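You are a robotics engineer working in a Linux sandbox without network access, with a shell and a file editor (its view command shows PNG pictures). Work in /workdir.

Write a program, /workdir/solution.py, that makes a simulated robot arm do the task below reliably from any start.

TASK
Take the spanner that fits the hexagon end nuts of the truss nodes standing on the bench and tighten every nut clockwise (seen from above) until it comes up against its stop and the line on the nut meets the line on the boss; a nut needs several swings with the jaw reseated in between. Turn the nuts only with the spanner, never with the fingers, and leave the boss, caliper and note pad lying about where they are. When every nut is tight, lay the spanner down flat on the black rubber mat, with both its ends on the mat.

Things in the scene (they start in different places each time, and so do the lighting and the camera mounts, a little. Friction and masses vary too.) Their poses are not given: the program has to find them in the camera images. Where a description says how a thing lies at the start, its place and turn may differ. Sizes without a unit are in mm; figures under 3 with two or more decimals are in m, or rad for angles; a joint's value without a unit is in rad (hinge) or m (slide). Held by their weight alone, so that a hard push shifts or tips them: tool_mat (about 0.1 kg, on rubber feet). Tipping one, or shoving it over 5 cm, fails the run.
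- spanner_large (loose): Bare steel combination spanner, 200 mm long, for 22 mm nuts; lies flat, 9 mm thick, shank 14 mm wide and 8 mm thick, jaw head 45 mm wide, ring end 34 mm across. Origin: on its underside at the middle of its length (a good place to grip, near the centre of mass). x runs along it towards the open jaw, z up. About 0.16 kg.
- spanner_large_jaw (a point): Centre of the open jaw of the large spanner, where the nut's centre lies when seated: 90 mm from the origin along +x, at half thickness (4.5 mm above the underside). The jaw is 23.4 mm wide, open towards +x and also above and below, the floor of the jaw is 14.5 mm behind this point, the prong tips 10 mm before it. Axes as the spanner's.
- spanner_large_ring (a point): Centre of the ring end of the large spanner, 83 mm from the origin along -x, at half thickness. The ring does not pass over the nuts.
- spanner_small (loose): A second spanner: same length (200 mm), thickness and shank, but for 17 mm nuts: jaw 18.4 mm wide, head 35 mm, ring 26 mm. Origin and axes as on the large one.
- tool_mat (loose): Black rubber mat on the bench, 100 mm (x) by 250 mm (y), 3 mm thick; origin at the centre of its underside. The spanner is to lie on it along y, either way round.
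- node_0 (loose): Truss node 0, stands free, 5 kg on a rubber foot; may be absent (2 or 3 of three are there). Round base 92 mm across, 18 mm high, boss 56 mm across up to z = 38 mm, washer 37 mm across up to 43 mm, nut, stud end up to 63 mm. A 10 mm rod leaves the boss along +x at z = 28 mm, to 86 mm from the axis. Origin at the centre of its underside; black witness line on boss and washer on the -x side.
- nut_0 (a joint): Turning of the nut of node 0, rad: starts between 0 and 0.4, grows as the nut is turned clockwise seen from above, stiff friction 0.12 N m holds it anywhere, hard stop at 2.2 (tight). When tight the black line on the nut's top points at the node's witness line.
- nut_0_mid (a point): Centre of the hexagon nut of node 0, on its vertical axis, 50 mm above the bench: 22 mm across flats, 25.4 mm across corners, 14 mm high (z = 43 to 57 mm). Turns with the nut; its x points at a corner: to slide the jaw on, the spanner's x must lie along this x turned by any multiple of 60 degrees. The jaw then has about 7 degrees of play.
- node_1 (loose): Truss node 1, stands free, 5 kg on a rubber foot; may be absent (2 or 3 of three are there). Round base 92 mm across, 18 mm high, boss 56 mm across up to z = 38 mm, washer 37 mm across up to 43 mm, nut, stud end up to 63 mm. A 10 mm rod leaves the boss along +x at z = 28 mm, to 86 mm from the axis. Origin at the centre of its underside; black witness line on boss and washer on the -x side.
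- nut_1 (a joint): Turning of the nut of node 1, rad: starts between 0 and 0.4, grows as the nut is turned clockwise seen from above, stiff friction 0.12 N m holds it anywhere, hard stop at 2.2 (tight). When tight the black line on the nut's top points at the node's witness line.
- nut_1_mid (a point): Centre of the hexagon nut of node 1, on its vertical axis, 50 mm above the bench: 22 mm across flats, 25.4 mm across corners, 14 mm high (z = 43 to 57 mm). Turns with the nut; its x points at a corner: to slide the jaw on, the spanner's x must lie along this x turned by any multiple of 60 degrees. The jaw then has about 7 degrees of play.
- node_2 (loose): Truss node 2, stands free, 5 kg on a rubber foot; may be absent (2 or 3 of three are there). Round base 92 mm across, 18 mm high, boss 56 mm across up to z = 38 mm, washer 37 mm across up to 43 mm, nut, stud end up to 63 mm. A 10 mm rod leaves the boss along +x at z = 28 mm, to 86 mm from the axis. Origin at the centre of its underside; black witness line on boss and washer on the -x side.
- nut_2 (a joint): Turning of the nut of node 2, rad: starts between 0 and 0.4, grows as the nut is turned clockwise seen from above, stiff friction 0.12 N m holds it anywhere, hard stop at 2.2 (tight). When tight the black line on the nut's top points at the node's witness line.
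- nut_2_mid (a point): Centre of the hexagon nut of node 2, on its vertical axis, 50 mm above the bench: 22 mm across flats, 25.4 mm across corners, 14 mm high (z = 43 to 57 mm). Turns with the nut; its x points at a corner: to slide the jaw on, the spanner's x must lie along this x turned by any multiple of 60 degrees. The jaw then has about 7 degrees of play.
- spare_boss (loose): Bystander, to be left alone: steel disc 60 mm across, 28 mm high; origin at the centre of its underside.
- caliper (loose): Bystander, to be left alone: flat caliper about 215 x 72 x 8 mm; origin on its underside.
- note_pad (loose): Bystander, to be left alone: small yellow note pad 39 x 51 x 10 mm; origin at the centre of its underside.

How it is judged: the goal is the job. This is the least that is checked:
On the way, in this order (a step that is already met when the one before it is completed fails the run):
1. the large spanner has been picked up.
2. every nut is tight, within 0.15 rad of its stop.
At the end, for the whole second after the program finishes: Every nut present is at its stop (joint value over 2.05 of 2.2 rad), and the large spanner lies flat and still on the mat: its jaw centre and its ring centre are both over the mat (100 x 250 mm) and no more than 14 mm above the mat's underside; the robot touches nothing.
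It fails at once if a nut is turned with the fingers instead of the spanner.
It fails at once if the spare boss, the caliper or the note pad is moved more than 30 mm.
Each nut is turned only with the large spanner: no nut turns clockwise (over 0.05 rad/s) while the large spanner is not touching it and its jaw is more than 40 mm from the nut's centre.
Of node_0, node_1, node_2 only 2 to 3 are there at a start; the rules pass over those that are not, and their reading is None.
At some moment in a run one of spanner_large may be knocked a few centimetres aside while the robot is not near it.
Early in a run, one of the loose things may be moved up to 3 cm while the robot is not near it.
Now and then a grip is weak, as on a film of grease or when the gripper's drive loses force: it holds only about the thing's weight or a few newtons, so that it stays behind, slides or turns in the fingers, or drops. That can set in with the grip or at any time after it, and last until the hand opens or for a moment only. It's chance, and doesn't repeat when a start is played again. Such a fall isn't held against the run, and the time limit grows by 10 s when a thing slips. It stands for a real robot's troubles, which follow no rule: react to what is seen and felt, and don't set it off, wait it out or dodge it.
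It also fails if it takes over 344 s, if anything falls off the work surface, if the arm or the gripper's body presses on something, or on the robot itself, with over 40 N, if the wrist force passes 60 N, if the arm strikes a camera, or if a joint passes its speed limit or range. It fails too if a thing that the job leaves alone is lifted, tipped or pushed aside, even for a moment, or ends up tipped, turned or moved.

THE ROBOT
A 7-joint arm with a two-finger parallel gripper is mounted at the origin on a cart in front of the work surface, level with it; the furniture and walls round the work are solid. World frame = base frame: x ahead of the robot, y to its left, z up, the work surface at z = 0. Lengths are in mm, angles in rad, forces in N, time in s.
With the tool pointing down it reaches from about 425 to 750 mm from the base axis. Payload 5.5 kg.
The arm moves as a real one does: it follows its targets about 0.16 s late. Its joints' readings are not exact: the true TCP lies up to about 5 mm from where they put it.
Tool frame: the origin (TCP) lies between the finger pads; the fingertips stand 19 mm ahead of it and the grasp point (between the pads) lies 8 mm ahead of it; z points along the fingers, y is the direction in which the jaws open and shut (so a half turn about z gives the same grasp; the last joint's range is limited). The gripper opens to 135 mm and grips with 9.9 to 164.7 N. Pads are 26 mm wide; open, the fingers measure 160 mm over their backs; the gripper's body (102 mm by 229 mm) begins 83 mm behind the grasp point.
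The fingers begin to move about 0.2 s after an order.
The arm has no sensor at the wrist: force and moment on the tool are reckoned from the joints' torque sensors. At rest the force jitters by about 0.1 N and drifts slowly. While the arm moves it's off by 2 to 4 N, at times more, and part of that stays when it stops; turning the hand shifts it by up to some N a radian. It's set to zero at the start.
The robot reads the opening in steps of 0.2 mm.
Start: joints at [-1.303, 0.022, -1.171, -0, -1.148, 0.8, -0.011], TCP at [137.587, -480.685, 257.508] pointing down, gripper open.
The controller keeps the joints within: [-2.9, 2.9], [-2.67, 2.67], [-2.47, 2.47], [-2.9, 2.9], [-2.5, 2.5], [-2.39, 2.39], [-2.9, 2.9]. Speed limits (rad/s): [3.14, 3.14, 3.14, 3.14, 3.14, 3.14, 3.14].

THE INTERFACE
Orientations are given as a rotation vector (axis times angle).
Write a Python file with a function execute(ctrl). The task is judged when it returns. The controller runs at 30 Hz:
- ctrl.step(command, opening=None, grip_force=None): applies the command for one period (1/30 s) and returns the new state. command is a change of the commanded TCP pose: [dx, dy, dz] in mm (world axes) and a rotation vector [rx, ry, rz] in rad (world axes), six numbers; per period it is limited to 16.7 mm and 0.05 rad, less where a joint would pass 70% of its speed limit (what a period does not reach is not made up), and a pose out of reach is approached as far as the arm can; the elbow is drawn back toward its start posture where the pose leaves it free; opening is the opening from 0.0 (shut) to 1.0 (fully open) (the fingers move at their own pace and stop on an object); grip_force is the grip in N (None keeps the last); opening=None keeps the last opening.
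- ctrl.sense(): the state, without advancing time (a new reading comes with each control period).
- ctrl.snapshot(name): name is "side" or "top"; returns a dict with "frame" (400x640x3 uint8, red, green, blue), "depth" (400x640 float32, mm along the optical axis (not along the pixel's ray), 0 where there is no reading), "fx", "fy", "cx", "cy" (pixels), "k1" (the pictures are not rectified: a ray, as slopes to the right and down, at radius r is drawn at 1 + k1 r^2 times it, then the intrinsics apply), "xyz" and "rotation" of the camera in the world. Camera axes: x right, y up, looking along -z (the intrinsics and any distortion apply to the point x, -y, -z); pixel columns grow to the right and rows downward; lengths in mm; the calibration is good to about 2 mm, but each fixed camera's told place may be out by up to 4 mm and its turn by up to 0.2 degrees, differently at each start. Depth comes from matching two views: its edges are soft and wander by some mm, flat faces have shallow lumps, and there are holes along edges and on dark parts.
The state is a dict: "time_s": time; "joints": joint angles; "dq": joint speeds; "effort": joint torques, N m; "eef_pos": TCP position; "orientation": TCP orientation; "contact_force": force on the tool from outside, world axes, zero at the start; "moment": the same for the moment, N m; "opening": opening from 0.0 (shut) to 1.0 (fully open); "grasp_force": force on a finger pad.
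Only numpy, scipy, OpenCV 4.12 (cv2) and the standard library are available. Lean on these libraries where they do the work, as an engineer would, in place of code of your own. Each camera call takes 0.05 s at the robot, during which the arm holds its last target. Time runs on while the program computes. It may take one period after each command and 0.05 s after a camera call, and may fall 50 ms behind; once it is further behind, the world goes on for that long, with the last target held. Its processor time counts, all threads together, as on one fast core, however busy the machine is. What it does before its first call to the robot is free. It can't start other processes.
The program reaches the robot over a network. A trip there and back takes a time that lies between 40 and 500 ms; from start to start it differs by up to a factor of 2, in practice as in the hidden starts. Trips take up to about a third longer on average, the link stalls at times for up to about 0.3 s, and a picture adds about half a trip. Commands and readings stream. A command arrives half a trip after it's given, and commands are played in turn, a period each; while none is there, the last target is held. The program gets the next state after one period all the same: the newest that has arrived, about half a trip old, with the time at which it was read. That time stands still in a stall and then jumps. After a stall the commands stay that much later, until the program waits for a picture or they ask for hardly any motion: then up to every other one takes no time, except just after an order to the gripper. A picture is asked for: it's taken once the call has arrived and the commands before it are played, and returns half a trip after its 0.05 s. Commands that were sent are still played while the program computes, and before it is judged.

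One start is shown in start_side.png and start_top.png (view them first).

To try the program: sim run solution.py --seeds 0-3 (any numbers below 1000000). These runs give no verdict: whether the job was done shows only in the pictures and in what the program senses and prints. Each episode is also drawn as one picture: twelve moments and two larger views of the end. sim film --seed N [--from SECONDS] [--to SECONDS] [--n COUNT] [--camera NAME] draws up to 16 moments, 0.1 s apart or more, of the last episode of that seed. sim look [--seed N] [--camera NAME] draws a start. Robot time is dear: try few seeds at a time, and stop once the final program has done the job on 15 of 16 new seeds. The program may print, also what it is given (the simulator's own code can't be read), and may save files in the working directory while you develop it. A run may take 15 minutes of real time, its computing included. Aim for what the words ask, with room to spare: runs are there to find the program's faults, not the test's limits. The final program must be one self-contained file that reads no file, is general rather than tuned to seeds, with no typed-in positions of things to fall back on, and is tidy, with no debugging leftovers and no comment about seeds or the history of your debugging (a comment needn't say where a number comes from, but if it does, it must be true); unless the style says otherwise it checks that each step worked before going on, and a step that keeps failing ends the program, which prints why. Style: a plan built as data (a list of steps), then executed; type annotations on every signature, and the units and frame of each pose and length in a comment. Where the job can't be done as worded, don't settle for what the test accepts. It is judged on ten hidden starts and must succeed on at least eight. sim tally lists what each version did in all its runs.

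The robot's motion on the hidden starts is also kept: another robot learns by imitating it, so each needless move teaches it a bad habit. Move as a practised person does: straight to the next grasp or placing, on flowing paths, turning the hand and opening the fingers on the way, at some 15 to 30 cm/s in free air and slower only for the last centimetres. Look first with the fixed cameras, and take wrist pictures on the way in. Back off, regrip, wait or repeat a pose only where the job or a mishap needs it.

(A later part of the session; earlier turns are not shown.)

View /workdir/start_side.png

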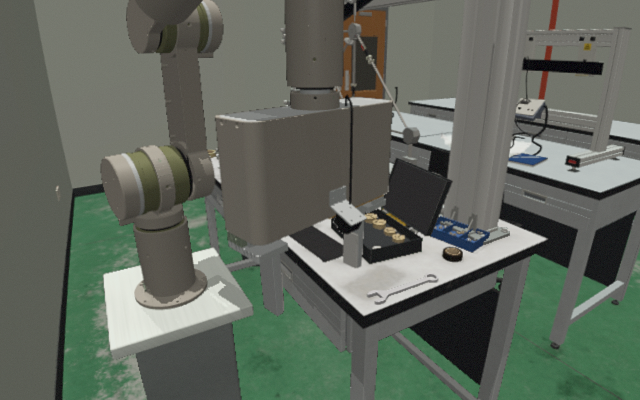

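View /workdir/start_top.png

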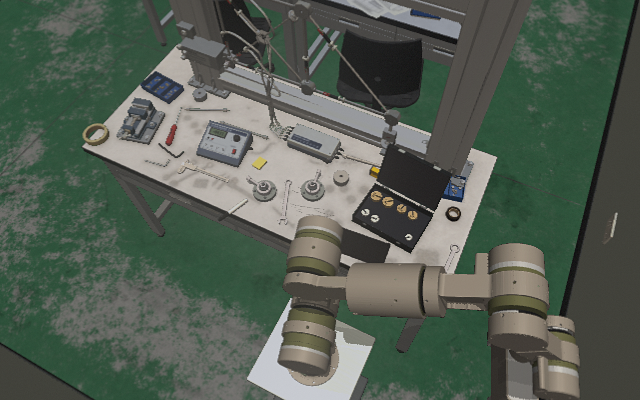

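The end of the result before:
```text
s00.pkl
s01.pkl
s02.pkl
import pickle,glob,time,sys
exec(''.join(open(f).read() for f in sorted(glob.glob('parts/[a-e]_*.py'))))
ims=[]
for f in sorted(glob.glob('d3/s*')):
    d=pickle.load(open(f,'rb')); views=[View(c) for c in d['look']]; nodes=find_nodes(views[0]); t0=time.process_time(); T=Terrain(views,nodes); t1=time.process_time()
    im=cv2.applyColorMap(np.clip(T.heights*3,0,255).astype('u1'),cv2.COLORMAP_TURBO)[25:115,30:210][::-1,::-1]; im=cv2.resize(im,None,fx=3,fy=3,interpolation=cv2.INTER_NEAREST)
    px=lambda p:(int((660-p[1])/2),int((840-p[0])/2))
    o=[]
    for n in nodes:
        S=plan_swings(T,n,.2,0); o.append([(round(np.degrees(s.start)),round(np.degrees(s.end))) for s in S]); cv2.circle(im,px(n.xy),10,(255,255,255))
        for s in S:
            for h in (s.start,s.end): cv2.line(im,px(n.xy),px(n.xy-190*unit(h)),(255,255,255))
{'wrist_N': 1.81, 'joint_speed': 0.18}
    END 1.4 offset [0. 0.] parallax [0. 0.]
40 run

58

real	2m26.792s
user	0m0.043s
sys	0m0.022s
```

```bash
cd /workdir && nproc; cat > t18.py <<'P'
import pickle,glob,sys,time,os
from multiprocessing import Pool
exec(''.join(open(f).read() for f in sorted(glob.glob('parts/[a-e]_*.py'))))
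def load(f):
    d=pickle.load(open(f,'rb'))
    return [View(c) for c in d['look']] if isinstance(d,dict) else [View(p[3]) for p in d[1][:2]]
def one(f):
    P=load(f); t0=time.process_time(); S=find_spanners(P); t1=time.process_time(); N=find_nodes(P[0]); m=find_mat(P[1]); T=Terrain(P,N)
    sw=[len(plan_swings(T,n,.2,0)) for n in N]
    big=max([s for s in S if s.pose.score>.5 and s.largeness>.06],key=lambda s:s.largeness,default=None)
    im=cv2.resize(P[0].shot['frame'][...,::-1].copy(),None,fx=2,fy=2,interpolation=cv2.INTER_CUBIC); v=P[0]
    for sh,p in [(NODE[:1]+ROD[1:],n) for n in N]+([(LARGE,big.per_view[0])] if big else [])+([(MAT,m)] if m else []):
        for pr in sh:
            px=v.pixels(np.insert(p.xy+turned(pr.outlines[0],p.heading),2,pr.top,-1)); cv2.polylines(im,[np.round((px+.5)*2-.5).astype(np.int32)],True,(0,0,255),1)
    c=(v.pixels(np.array([[540,170,0.]]))[0]*2); o=cv2.getRectSubPix(im,(480,300),tuple(map(float,c))); cv2.putText(o,os.path.basename(f)[1:-4],(5,20),0,.7,(0,255,255),2)
    return '%s %s %.1fs nodes %s sw %s mat %s %s'%(os.path.basename(f)[1:-4],'ok ' if big else 'BAD',t1-t0,[round(n.score,2) for n in N],sw,m and round(m.score),[(s.pose.xy.round().astype(int).tolist(),float(round(s.pose.score,2)),round(s.largeness,2)) for s in S[:3]]),o
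if __name__=='__main__':
    F=sorted(glob.glob('looks/s???.pkl'))+(sorted(glob.glob('d3/s*')) if len(sys.argv)>1 else [])
    R=Pool(4).map(one,F); print('\n'.join(r[0] for r in R))
    for k in range(0,len(R),24):
        out=([r[1] for r in R[k:k+24]]+[0*R[0][1]]*24)[:24]; cv2.imwrite('pics/v%d.png'%(k//24),np.vstack([np.hstack(out[i:i+4]) for i in range(0,24,4)]))
P
OMP_NUM_THREADS=1 python3 t18.py all
```

```text
4
100 ok  1.2s nodes [0.76, 0.74, 0.68] sw [2, 3, 2] mat -6 [([452, 287], 0.99, 0.62), ([529, -246], 0.83, -0.42), ([769, 174], 0.41, -0.04)]
101 ok  1.2s nodes [0.63, 0.62] sw [3, 2] mat -8 [([519, 317], 0.96, 0.67), ([392, -173], 0.93, -0.65), ([445, 618], 0.57, -0.11)]
103 ok  1.1s nodes [0.62, 0.58] sw [2, 2] mat -1 [([410, -180], 0.9, 0.58), ([417, 292], 0.71, -0.36), ([448, 644], 0.63, -0.11)]
200 ok  1.1s nodes [0.65, 0.7, 0.58] sw [2, 2, 2] mat -4 [([420, 297], 0.93, 0.44), ([419, -184], 0.84, -0.47), ([461, 612], 0.43, -0.07)]
201 ok  1.2s nodes [0.68, 0.7] sw [2, 2] mat -5 [([417, -180], 0.9, 0.54), ([448, 615], 0.55, -0.11), ([741, 394], 0.43, -0.09)]
202 ok  1.1s nodes [0.75, 0.67, 0.73] sw [2, 2, 2] mat -1 [([432, 293], 0.87, 0.5), ([442, -197], 0.71, -0.34), ([439, 624], 0.56, -0.1)]
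203 BAD 1.2s nodes [0.68, 0.62] sw [3, 2] mat -4 [([699, 412], 0.48, -0.11), ([360, 523], 0.42, -0.02), ([478, 586], 0.4, -0.05)]
300 ok  1.2s nodes [0.75, 0.74, 0.67] sw [2, 3, 2] mat -6 [([426, -199], 0.9, 0.55), ([504, 346], 0.83, -0.48), ([480, 565], 0.59, -0.15)]
301 ok  1.2s nodes [0.55, 0.53, 0.46] sw [2, 2, 2] mat -13 [([395, 360], 1.03, -0.58), ([417, -189], 0.92, 0.49), ([764, 170], 0.57, -0.14)]
302 ok  1.1s nodes [0.73, 0.65] sw [2, 2] mat -10 [([536, 247], 0.99, 0.57), ([476, -213], 0.79, -0.46), ([437, 620], 0.54, -0.05)]
303 ok  1.1s nodes [0.61, 0.71, 0.68] sw [2, 0, 2] mat -1 [([439, -191], 0.93, -0.59), ([425, 284], 0.88, 0.44), ([762, 177], 0.43, -0.07)]
304 ok  1.1s nodes [0.71, 0.7, 0.68] sw [2, 2, 2] mat -13 [([429, -188], 0.92, 0.56), ([418, 274], 0.81, -0.37), ([776, 192], 0.45, -0.1)]
305 ok  1.2s nodes [0.7, 0.61] sw [2, 2] mat -11 [([424, -90], 0.88, 0.52), ([551, 377], 0.8, -0.35), ([757, 181], 0.37, -0.03)]
306 ok  1.2s nodes [0.73, 0.73, 0.75] sw [2, 2, 2] mat -5 [([386, 308], 0.92, -0.59), ([424, -203], 0.91, 0.61), ([450, 601], 0.57, -0.13)]
307 ok  1.2s nodes [0.74, 0.64, 0.69] sw [2, 3, 2] mat -6 [([730, 394], 0.65, -0.23), ([458, 365], 0.5, 0.12), ([699, 394], 0.43, -0.09)]
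308 ok  1.1s nodes [0.69, 0.71] sw [2, 2] mat -7 [([500, -236], 0.83, 0.37), ([505, 327], 0.59, -0.24), ([754, 179], 0.35, -0.04)]
309 ok  1.1s nodes [0.71, 0.7, 0.69] sw [2, 2, 2] mat -7 [([412, 322], 0.96, -0.57), ([434, -199], 0.79, 0.39), ([454, 578], 0.45, -0.11)]
310 BAD 1.1s nodes [0.67, 0.61, 0.55] sw [2, 2, 2] mat -5 [([445, 551], 0.49, -0.16), ([735, 420], 0.47, -0.08), ([427, -200], 0.45, -0.14)]
311 ok  1.2s nodes [0.56, 0.62, 0.53] sw [2, 2, 2] mat -14 [([406, -128], 0.81, -0.39), ([407, 336], 0.8, 0.35), ([337, 302], 0.38, -0.08)]
312 ok  1.2s nodes [0.66, 0.72, 0.66] sw [2, 2, 2] mat -8 [([429, 268], 0.87, 0.47), ([533, -230], 0.76, -0.4), ([751, 176], 0.37, -0.05)]
313 ok  1.2s nodes [0.68, 0.68, 0.61] sw [2, 2, 3] mat -3 [([449, 378], 0.79, -0.37), ([521, -263], 0.73, 0.29), ([351, 516], 0.4, -0.01)]
314 ok  1.2s nodes [0.72, 0.71] sw [2, 2] mat -4 [([484, 372], 0.92, 0.26), ([415, -181], 0.86, -0.52), ([487, 621], 0.59, -0.13)]
315 ok  1.2s nodes [0.73, 0.74] sw [2, 2] mat -1 [([546, 230], 0.89, -0.49), ([435, -162], 0.77, 0.38), ([476, 592], 0.54, -0.12)]
316 BAD 1.2s nodes [0.47, 0.52, 0.44] sw [2, 2, 2] mat -6 [([570, 418], 0.4, -0.02), ([357, 517], 0.36, -0.01), ([418, 596], 0.29, -0.02)]
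317 ok  1.2s nodes [0.71, 0.65] sw [2, 2] mat -6 [([503, 270], 0.9, -0.43), ([422, -190], 0.85, 0.48), ([759, 177], 0.3, -0.04)]
318 ok  1.1s nodes [0.75, 0.74, 0.73] sw [2, 2, 2] mat -6 [([430, 187], 0.89, -0.35), ([530, -271], 0.83, 0.46), ([460, 601], 0.55, -0.16)]
319 ok  1.2s nodes [0.51, 0.62, 0.5] sw [2, 2, 2] mat -2 [([494, 401], 0.95, 0.25), ([753, 183], 0.32, -0.04), ([371, 475], 0.27, -0.0)]
320 BAD 1.2s nodes [0.72, 0.72, 0.62] sw [2, 2, 2] mat -5 [([422, -185], 0.87, -0.53), ([436, 500], 0.37, -0.06), ([753, 181], 0.34, -0.04)]
321 BAD 1.2s nodes [0.69, 0.71, 0.68] sw [2, 2, 2] mat -12 [([417, 277], 0.82, -0.4), ([703, 653], 0.41, -0.07), ([752, 178], 0.33, -0.04)]
322 ok  1.1s nodes [0.76, 0.74] sw [2, 2] mat -4 [([471, 286], 1.02, -0.58), ([498, -228], 0.82, 0.48), ([540, 255], 0.55, -0.09)]
323 ok  1.1s nodes [0.65, 0.63] sw [2, 2] mat -8 [([521, 277], 0.93, 0.6), ([426, -196], 0.92, -0.58), ([699, 390], 0.39, -0.03)]
324 ok  1.1s nodes [0.53, 0.53, 0.57] sw [2, 2, 2] mat -9 [([411, 352], 0.97, -0.62), ([412, -146], 0.9, 0.52), ([442, 575], 0.41, -0.12)]
325 ok  1.2s nodes [0.7, 0.66] sw [2, 2] mat -2 [([464, 209], 0.86, 0.13), ([500, -215], 0.83, -0.46), ([442, 617], 0.55, -0.1)]
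326 ok  1.2s nodes [0.72, 0.71] sw [2, 2] mat -4 [([434, 323], 0.92, 0.44), ([423, -191], 0.88, -0.45), ([758, 184], 0.36, -0.04)]
327 ok  1.1s nodes [0.69, 0.65, 0.67] sw [2, 2, 2] mat -12 [([414, -195], 0.95, -0.58), ([530, 369], 0.76, 0.31), ([778, 146], 0.36, -0.07)]
328 ok  1.2s nodes [0.73, 0.65] sw [2, 2] mat -1 [([449, 347], 0.85, 0.38), ([427, -188], 0.8, -0.41), ([747, 179], 0.28, -0.02)]
329 ok  1.1s nodes [0.78, 0.53] sw [2, 2] mat -4 [([453, 318], 0.95, 0.32), ([425, -162], 0.81, -0.39), ([455, 538], 0.49, -0.11)]
330 ok  1.2s nodes [0.7, 0.6, 0.6] sw [2, 2, 2] mat -3 [([423, -168], 0.92, -0.56), ([463, 318], 0.74, 0.38), ([757, 182], 0.37, -0.03)]
331 ok  1.1s nodes [0.71, 0.72, 0.59] sw [2, 2, 2] mat -5 [([407, 338], 0.98, 0.65), ([411, -190], 0.84, -0.43), ([731, 408], 0.5, -0.14)]
332 ok  1.2s nodes [0.72, 0.75, 0.75] sw [2, 2, 2] mat -9 [([395, 333], 1.08, 0.68), ([409, -203], 0.93, -0.52), ([454, 579], 0.55, -0.15)]
333 ok  1.2s nodes [0.67, 0.68] sw [2, 2] mat -6 [([475, 312], 0.93, 0.38), ([428, -199], 0.84, -0.45), ([723, 398], 0.57, -0.09)]
334 ok  1.2s nodes [0.63, 0.57] sw [2, 2] mat -10 [([419, -148], 0.82, 0.32), ([399, 347], 0.69, -0.38), ([469, 591], 0.53, -0.12)]
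335 ok  1.1s nodes [0.47, 0.36] sw [2, 2] mat -3 [([468, -220], 0.7, 0.19), ([488, 318], 0.69, -0.23), ([769, 170], 0.43, -0.05)]
336 ok  1.2s nodes [0.72, 0.69, 0.7] sw [2, 2, 2] mat -6 [([475, -243], 0.78, 0.43), ([439, 570], 0.5, -0.07), ([728, 386], 0.47, -0.12)]
337 ok  1.2s nodes [0.75, 0.73, 0.73] sw [2, 2, 2] mat -11 [([419, 265], 0.94, -0.52), ([424, -195], 0.83, 0.44), ([446, 573], 0.53, -0.11)]
338 ok  1.1s nodes [0.73, 0.69, 0.62] sw [2, 2, 2] mat -7 [([458, 317], 1.0, -0.6), ([432, -195], 0.84, 0.53), ([444, 612], 0.52, -0.1)]
339 ok  1.3s nodes [0.77] sw [2] mat -4 [([435, 371], 0.91, -0.61), ([455, -242], 0.81, 0.39), ([490, 588], 0.6, -0.16)]
00 ok  1.3s nodes [0.69, 0.72] sw [2, 2] mat -9 [([486, 293], 0.97, 0.56), ([414, -192], 0.85, -0.45), ([623, 462], 0.36, -0.04)]
01 ok  1.2s nodes [0.71, 0.66, 0.67] sw [2, 2, 2] mat -13 [([519, 387], 0.87, -0.44), ([421, -196], 0.81, 0.39), ([752, 184], 0.36, -0.04)]
02 ok  1.2s nodes [0.42, 0.55] sw [2, 2] mat -2 [([407, 363], 0.91, 0.47), ([501, -236], 0.78, -0.35), ([465, 622], 0.48, -0.11)]
03 ok  1.2s nodes [0.61, 0.62, 0.61] sw [2, 2, 2] mat -7 [([373, 342], 0.93, -0.52), ([457, -233], 0.65, 0.23), ([755, 175], 0.38, -0.04)]
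04 ok  1.2s nodes [0.7, 0.74] sw [2, 2] mat -5 [([428, 292], 1.0, 0.38), ([419, -191], 0.91, -0.59), ([748, 176], 0.38, -0.06)]
05 ok  1.2s nodes [0.58, 0.6] sw [2, 2] mat -8 [([445, 355], 0.96, 0.31), ([415, -191], 0.81, -0.46), ([469, 638], 0.59, -0.13)]
06 ok  1.2s nodes [0.75, 0.76] sw [2, 3] mat -6 [([433, 333], 0.98, 0.56), ([445, -190], 0.8, -0.41), ([476, 576], 0.6, -0.15)]
07 ok  1.2s nodes [0.57, 0.53, 0.53] sw [2, 2, 2] mat -6 [([380, 367], 0.94, 0.55), ([416, -188], 0.89, -0.52), ([695, 392], 0.37, -0.05)]
08 ok  1.2s nodes [0.59, 0.7] sw [2, 3] mat -5 [([450, 271], 0.98, 0.41), ([418, -200], 0.85, -0.52), ([477, 548], 0.58, -0.12)]
09 ok  1.2s nodes [0.57, 0.65] sw [2, 2] mat -7 [([406, 355], 1.04, -0.7), ([412, -119], 0.92, 0.55), ([694, 400], 0.34, -0.05)]
10 ok  1.3s nodes [0.74, 0.73, 0.69] sw [2, 2, 2] mat -6 [([453, 275], 0.78, 0.2), ([430, -150], 0.63, -0.25), ([732, 380], 0.48, -0.06)]
11 ok  1.2s nodes [0.57, 0.48] sw [2, 2] mat -1 [([427, 285], 0.89, -0.33), ([419, -191], 0.83, 0.44), ([434, 594], 0.67, -0.15)]
12 ok  1.1s nodes [0.68, 0.64] sw [2, 2] mat -7 [([469, 277], 0.96, -0.63), ([423, -192], 0.85, 0.48), ([759, 177], 0.38, -0.04)]
13 ok  1.3s nodes [0.73, 0.73] sw [2, 2] mat -6 [([469, 244], 0.98, -0.53), ([433, -191], 0.86, 0.53), ([493, 243], 0.55, -0.07)]
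14 ok  1.3s nodes [0.7, 0.74] sw [2, 2] mat -4 [([394, 332], 0.78, 0.41), ([694, 383], 0.45, -0.09), ([490, -230], 0.4, -0.12)]
15 ok  1.3s nodes [0.71, 0.72] sw [2, 2] mat -6 [([499, 272], 0.99, -0.53), ([421, -172], 0.91, 0.53), ([426, 585], 0.57, -0.15)]
```

```bash
cd /workdir && cat > t19.py <<'P'
from t18 import *
out=[]
for s in sys.argv[1:]:
    P=load('looks/s%s.pkl'%s); row=[]
    for v,(w,c0) in zip(P,((1000,(540,130,0)),(760,(520,130,0)))):
        im=cv2.resize(v.shot['frame'][...,::-1].copy(),None,fx=3.5 if w==1000 else 2.5,fy=3.5 if w==1000 else 2.5,interpolation=cv2.INTER_CUBIC); k=im.shape[1]/640
        c=v.pixels(np.array([c0],float))[0]*k; o=cv2.getRectSubPix(im,(w,520),tuple(map(float,c))); cv2.putText(o,s,(5,20),0,.7,(0,255,255),2); row.append(o)
    out.append(np.hstack(row))
cv2.imwrite('pics/a.png',np.vstack(out[:4])); len(out)>4 and cv2.imwrite('pics/b.png',np.vstack(out[4:]))
P
OMP_NUM_THREADS=1 python3 t19.py 310 316 320 321 307 303 339
```

View /workdir/pics/a.png

View /workdir/pics/b.png

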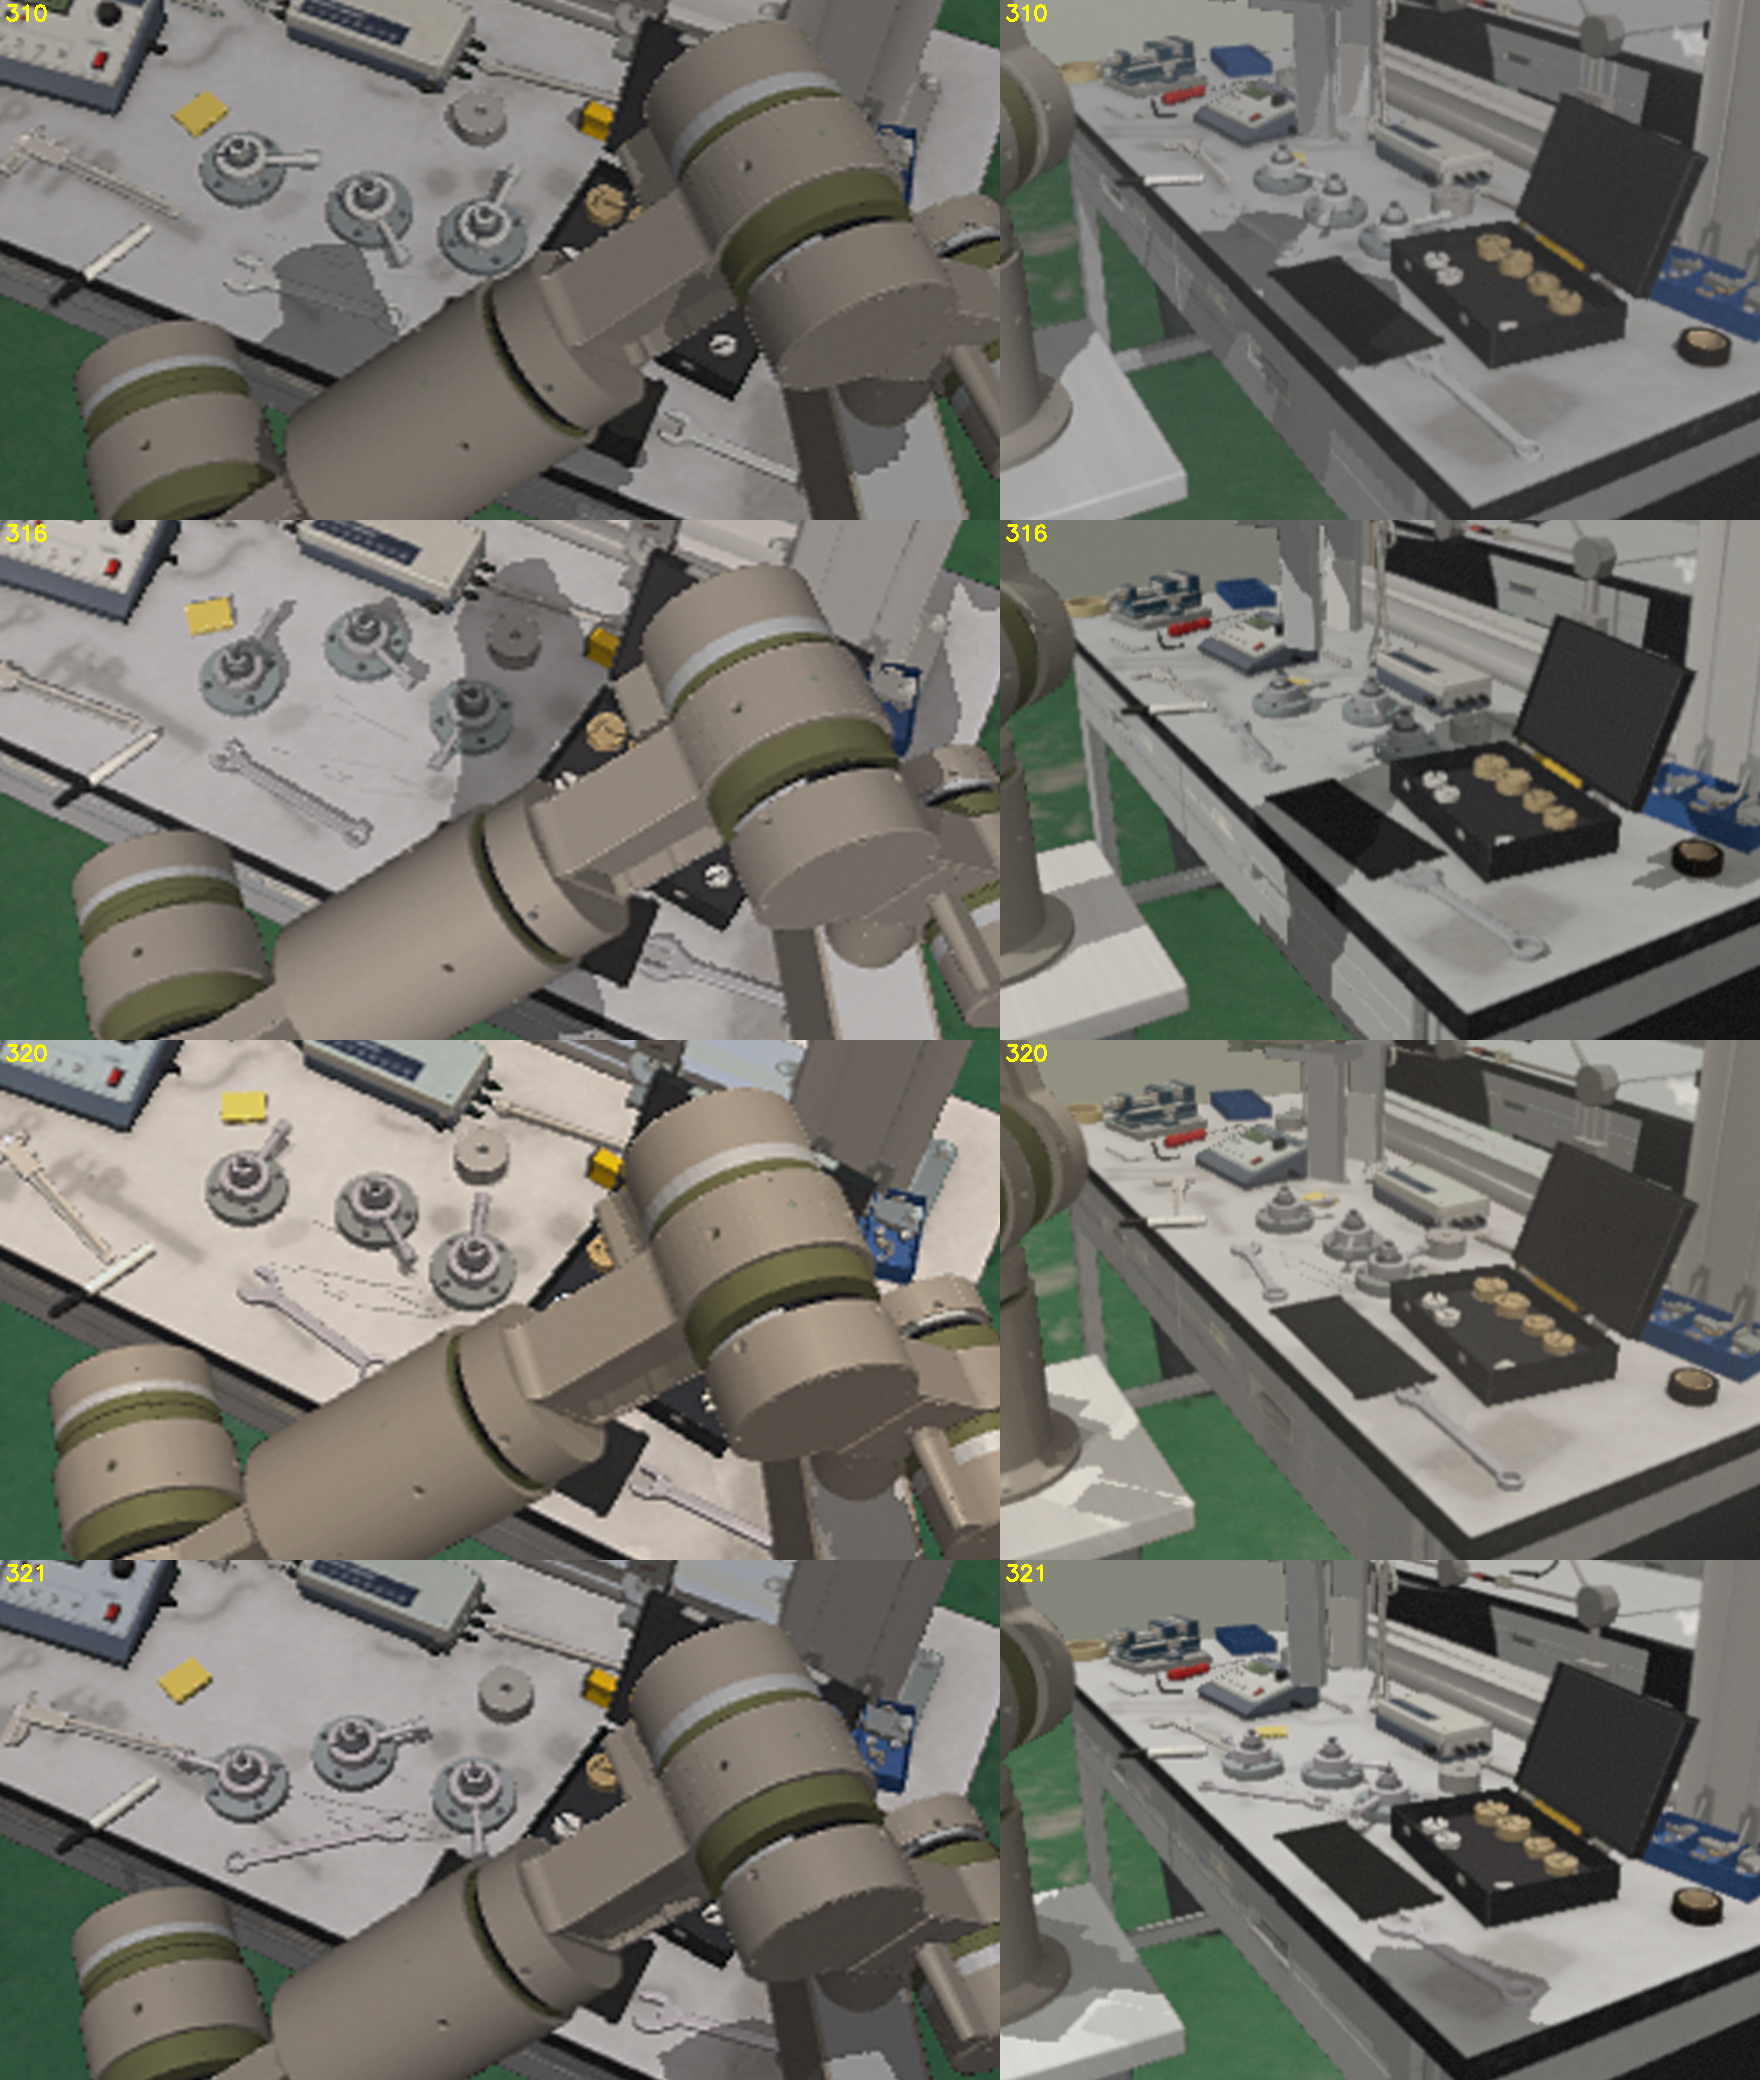

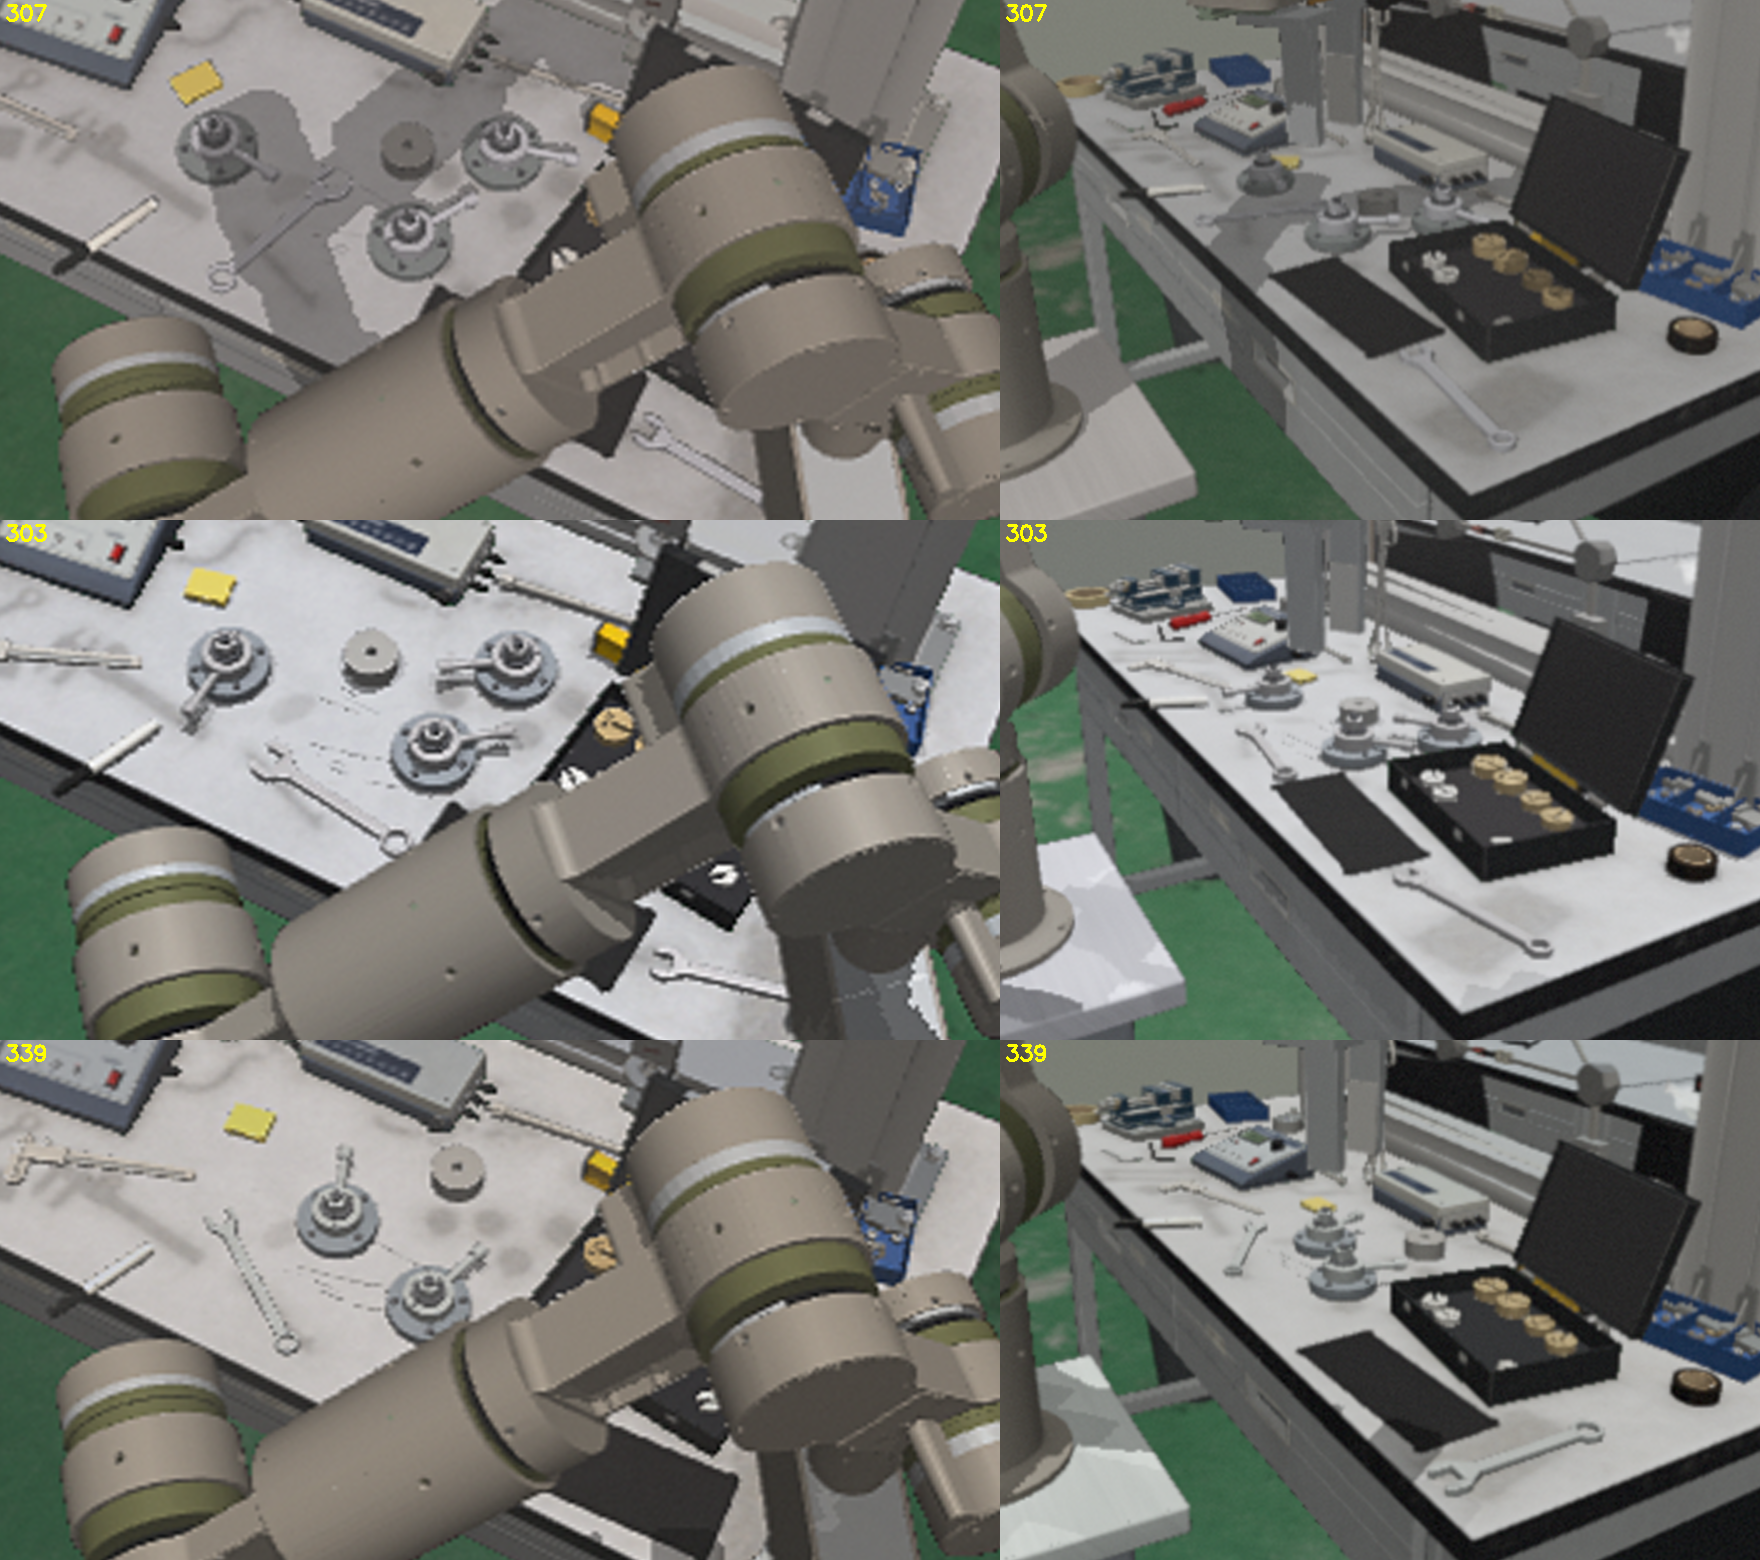

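```bash
cd /workdir && cat > t20.py <<'P'
from t18 import *
def ex(s):
    P=load('looks/s%s.pkl'%s); o=[s]
    for k,v in enumerate(P):
        bars=find_bars(v,v.detail(30,thin=True),(v.grey>.4*v.white)&(np.abs(v.height)<22),16)
        bars2=find_bars(v,v.detail(30),(v.grey>.4*v.white)&(np.abs(v.height)<22),16)
        for nm,d in (('thin',v.detail(30,thin=True)),('plain',v.detail(30))):
          for c in ((450,320),(450,-200)):
            r=[max((slide(v,d,sh,Pose(np.array(c,float),h),(130,130)) for h in np.radians(np.arange(0,360,3))),key=lambda p:p.score) for sh in (LARGE,SMALL)]
            r=[fit(v,d,sh,p,(4,4),.025,2) for sh,p in zip((LARGE,SMALL),r)]; p=max(r,key=lambda p:p.score)
            rank=lambda B:[(i,round(float(wrap(b.heading-p.heading,np.pi)),2),turned(b.xy-p.xy,-p.heading).round().tolist()) for i,b in enumerate(B) if abs(wrap(b.heading-p.heading,np.pi))<.2 and (np.abs(turned(b.xy-p.xy,-p.heading))<(90,20)).all()]
            o.append('  cam%d %s %s %d L%.2f S%.2f bars %s plainbars %s'%(k,nm,p.xy.round(),np.degrees(p.heading),r[0].score,r[1].score,rank(bars),rank(bars2)))
    return '\n'.join(o)
print('\n'.join(Pool(4).map(ex,sys.argv[1:])))
P
OMP_NUM_THREADS=1 python3 t20.py 203 310 316 320 321 307
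```

```text
203
  cam0 thin [425. 321.] 85 L0.38 S0.21 bars [(8, 0.01, [-9.0, 3.0])] plainbars []
  cam0 thin [ 421. -154.] 260 L0.19 S0.24 bars [(13, -0.0, [-15.0, -5.0])] plainbars []
  cam0 plain [425. 321.] 85 L0.38 S0.20 bars [(8, 0.01, [-9.0, 3.0])] plainbars []
  cam0 plain [ 383. -201.] 141 L0.19 S0.22 bars [] plainbars [(1, -0.0, [6.0, -11.0])]
  cam1 thin [430. 313.] 84 L0.55 S0.32 bars [(11, 0.03, [11.0, 4.0])] plainbars []
  cam1 thin [ 424. -158.] 79 L0.17 S0.33 bars [(13, 0.03, [10.0, 5.0])] plainbars []
  cam1 plain [430. 313.] 84 L0.55 S0.34 bars [(11, 0.03, [10.0, 4.0])] plainbars []
  cam1 plain [ 394. -225.] 142 L0.23 S0.26 bars [] plainbars []
310
  cam0 thin [418. 291.] 95 L0.23 S0.14 bars [] plainbars []
  cam0 thin [ 427. -196.] 89 L0.21 S0.24 bars [(12, 0.01, [13.0, 10.0])] plainbars [(1, 0.01, [19.0, 1.0])]
  cam0 plain [452. 246.] 44 L0.18 S0.19 bars [] plainbars [(7, 0.03, [6.0, -5.0])]
  cam0 plain [ 427. -196.] 88 L0.33 S0.38 bars [(12, 0.02, [13.0, 10.0])] plainbars [(1, 0.02, [19.0, 1.0])]
  cam1 thin [434. 459.] 261 L0.20 S0.25 bars [] plainbars []
  cam1 thin [ 427. -200.] 88 L0.20 S0.37 bars [(5, -0.0, [5.0, 6.0])] plainbars [(8, 0.0, [-13.0, -0.0])]
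  cam1 plain [327. 352.] 270 L0.39 S0.55 bars [] plainbars []
  cam1 plain [ 545. -177.] 172 L0.34 S0.49 bars [] plainbars [(3, 0.02, [-29.0, -1.0])]
316
  cam0 thin [436. 320.] 262 L0.25 S0.31 bars [(1, 0.03, [17.0, -1.0])] plainbars [(1, 0.03, [-4.0, 2.0]), (3, -0.13, [-66.0, 9.0])]
  cam0 thin [ 448. -187.] 97 L0.25 S0.19 bars [(5, -0.05, [4.0, -0.0]), (9, -0.05, [37.0, 16.0])] plainbars []
  cam0 plain [437. 320.] 262 L0.28 S0.35 bars [(1, 0.03, [17.0, -1.0])] plainbars [(1, 0.03, [-4.0, 2.0]), (3, -0.13, [-66.0, 9.0])]
  cam0 plain [ 448. -186.] 98 L0.25 S0.21 bars [(5, -0.05, [3.0, -1.0]), (9, -0.06, [36.0, 16.0])] plainbars []
  cam1 thin [564. 416.] 194 L0.35 S0.38 bars [(0, 0.06, [13.0, -8.0])] plainbars [(5, 0.03, [15.0, -8.0])]
  cam1 thin [ 497. -211.] 48 L0.14 S0.11 bars [] plainbars []
  cam1 plain [424. 314.] 83 L0.31 S0.35 bars [(11, 0.02, [-1.0, -9.0])] plainbars [(11, 0.01, [-1.0, -12.0]), (15, -0.12, [66.0, -19.0])]
  cam1 plain [ 572. -163.] 351 L0.18 S0.20 bars [] plainbars []
320
  cam0 thin [415. 287.] 80 L0.38 S0.30 bars [(9, 0.0, [-5.0, 14.0])] plainbars [(9, -0.02, [4.0, -15.0])]
  cam0 thin [ 420. -181.] 89 L0.32 S0.38 bars [(2, 0.01, [13.0, 14.0])] plainbars [(6, 0.01, [13.0, 14.0])]
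  cam0 plain [415. 287.] 79 L0.40 S0.32 bars [(9, 0.0, [-5.0, 14.0])] plainbars [(9, -0.02, [4.0, -15.0])]
  cam0 plain [ 420. -181.] 89 L0.32 S0.39 bars [(2, 0.01, [13.0, 14.0])] plainbars [(6, 0.02, [13.0, 14.0])]
  cam1 thin [416. 286.] 80 L0.69 S0.43 bars [(9, 0.01, [-16.0, 14.0])] plainbars []
  cam1 thin [ 422. -185.] 89 L0.43 S0.77 bars [(1, -0.0, [5.0, 7.0])] plainbars [(12, 0.0, [5.0, 10.0])]
  cam1 plain [416. 287.] 79 L0.61 S0.38 bars [(9, 0.02, [-17.0, 13.0])] plainbars []
  cam1 plain [ 422. -186.] 89 L0.39 S0.55 bars [(1, -0.0, [6.0, 7.0])] plainbars [(12, 0.0, [6.0, 10.0])]
321
  cam0 thin [424. 298.] 310 L0.26 S0.55 bars [(1, -0.01, [6.0, -17.0])] plainbars [(1, -0.01, [6.0, -17.0])]
  cam0 thin [ 416. -187.] 99 L0.29 S0.15 bars [] plainbars []
  cam0 plain [424. 298.] 310 L0.26 S0.54 bars [(1, -0.01, [6.0, -17.0])] plainbars [(1, -0.01, [6.0, -17.0])]
  cam0 plain [319. -91.] 90 L0.24 S0.26 bars [] plainbars []
  cam1 thin [416. 278.] 310 L0.50 S0.69 bars [(4, 0.02, [3.0, -8.0])] plainbars [(7, 0.02, [3.0, -8.0])]
  cam1 thin [ 411. -200.] 98 L0.42 S0.31 bars [] plainbars []
  cam1 plain [416. 277.] 310 L0.46 S0.64 bars [(4, 0.02, [3.0, -8.0])] plainbars [(7, 0.02, [3.0, -8.0])]
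  cam1 plain [ 411. -200.] 98 L0.30 S0.28 bars [] plainbars []
307
  cam0 thin [458. 365.] 344 L0.41 S0.21 bars [(3, 0.01, [-12.0, -5.0])] plainbars []
  cam0 thin [ 419. -182.] 83 L0.13 S0.14 bars [(7, 0.01, [20.0, 0.0])] plainbars [(12, 0.0, [20.0, 0.0])]
  cam0 plain [458. 365.] 343 L0.34 S0.32 bars [(3, 0.01, [-12.0, -5.0])] plainbars []
  cam0 plain [419. -80.] 3 L0.16 S0.19 bars [] plainbars []
  cam1 thin [451. 354.] 344 L0.29 S0.30 bars [(6, 0.02, [8.0, -7.0]), (10, 0.05, [-38.0, -10.0])] plainbars []
  cam1 thin [ 414. -191.] 83 L0.19 S0.32 bars [(14, 0.0, [13.0, 7.0])] plainbars []
  cam1 plain [321. 331.] 88 L0.25 S0.29 bars [] plainbars []
  cam1 plain [ 414. -191.] 83 L0.19 S0.32 bars [(14, 0.0, [14.0, 6.0])] plainbars []
```

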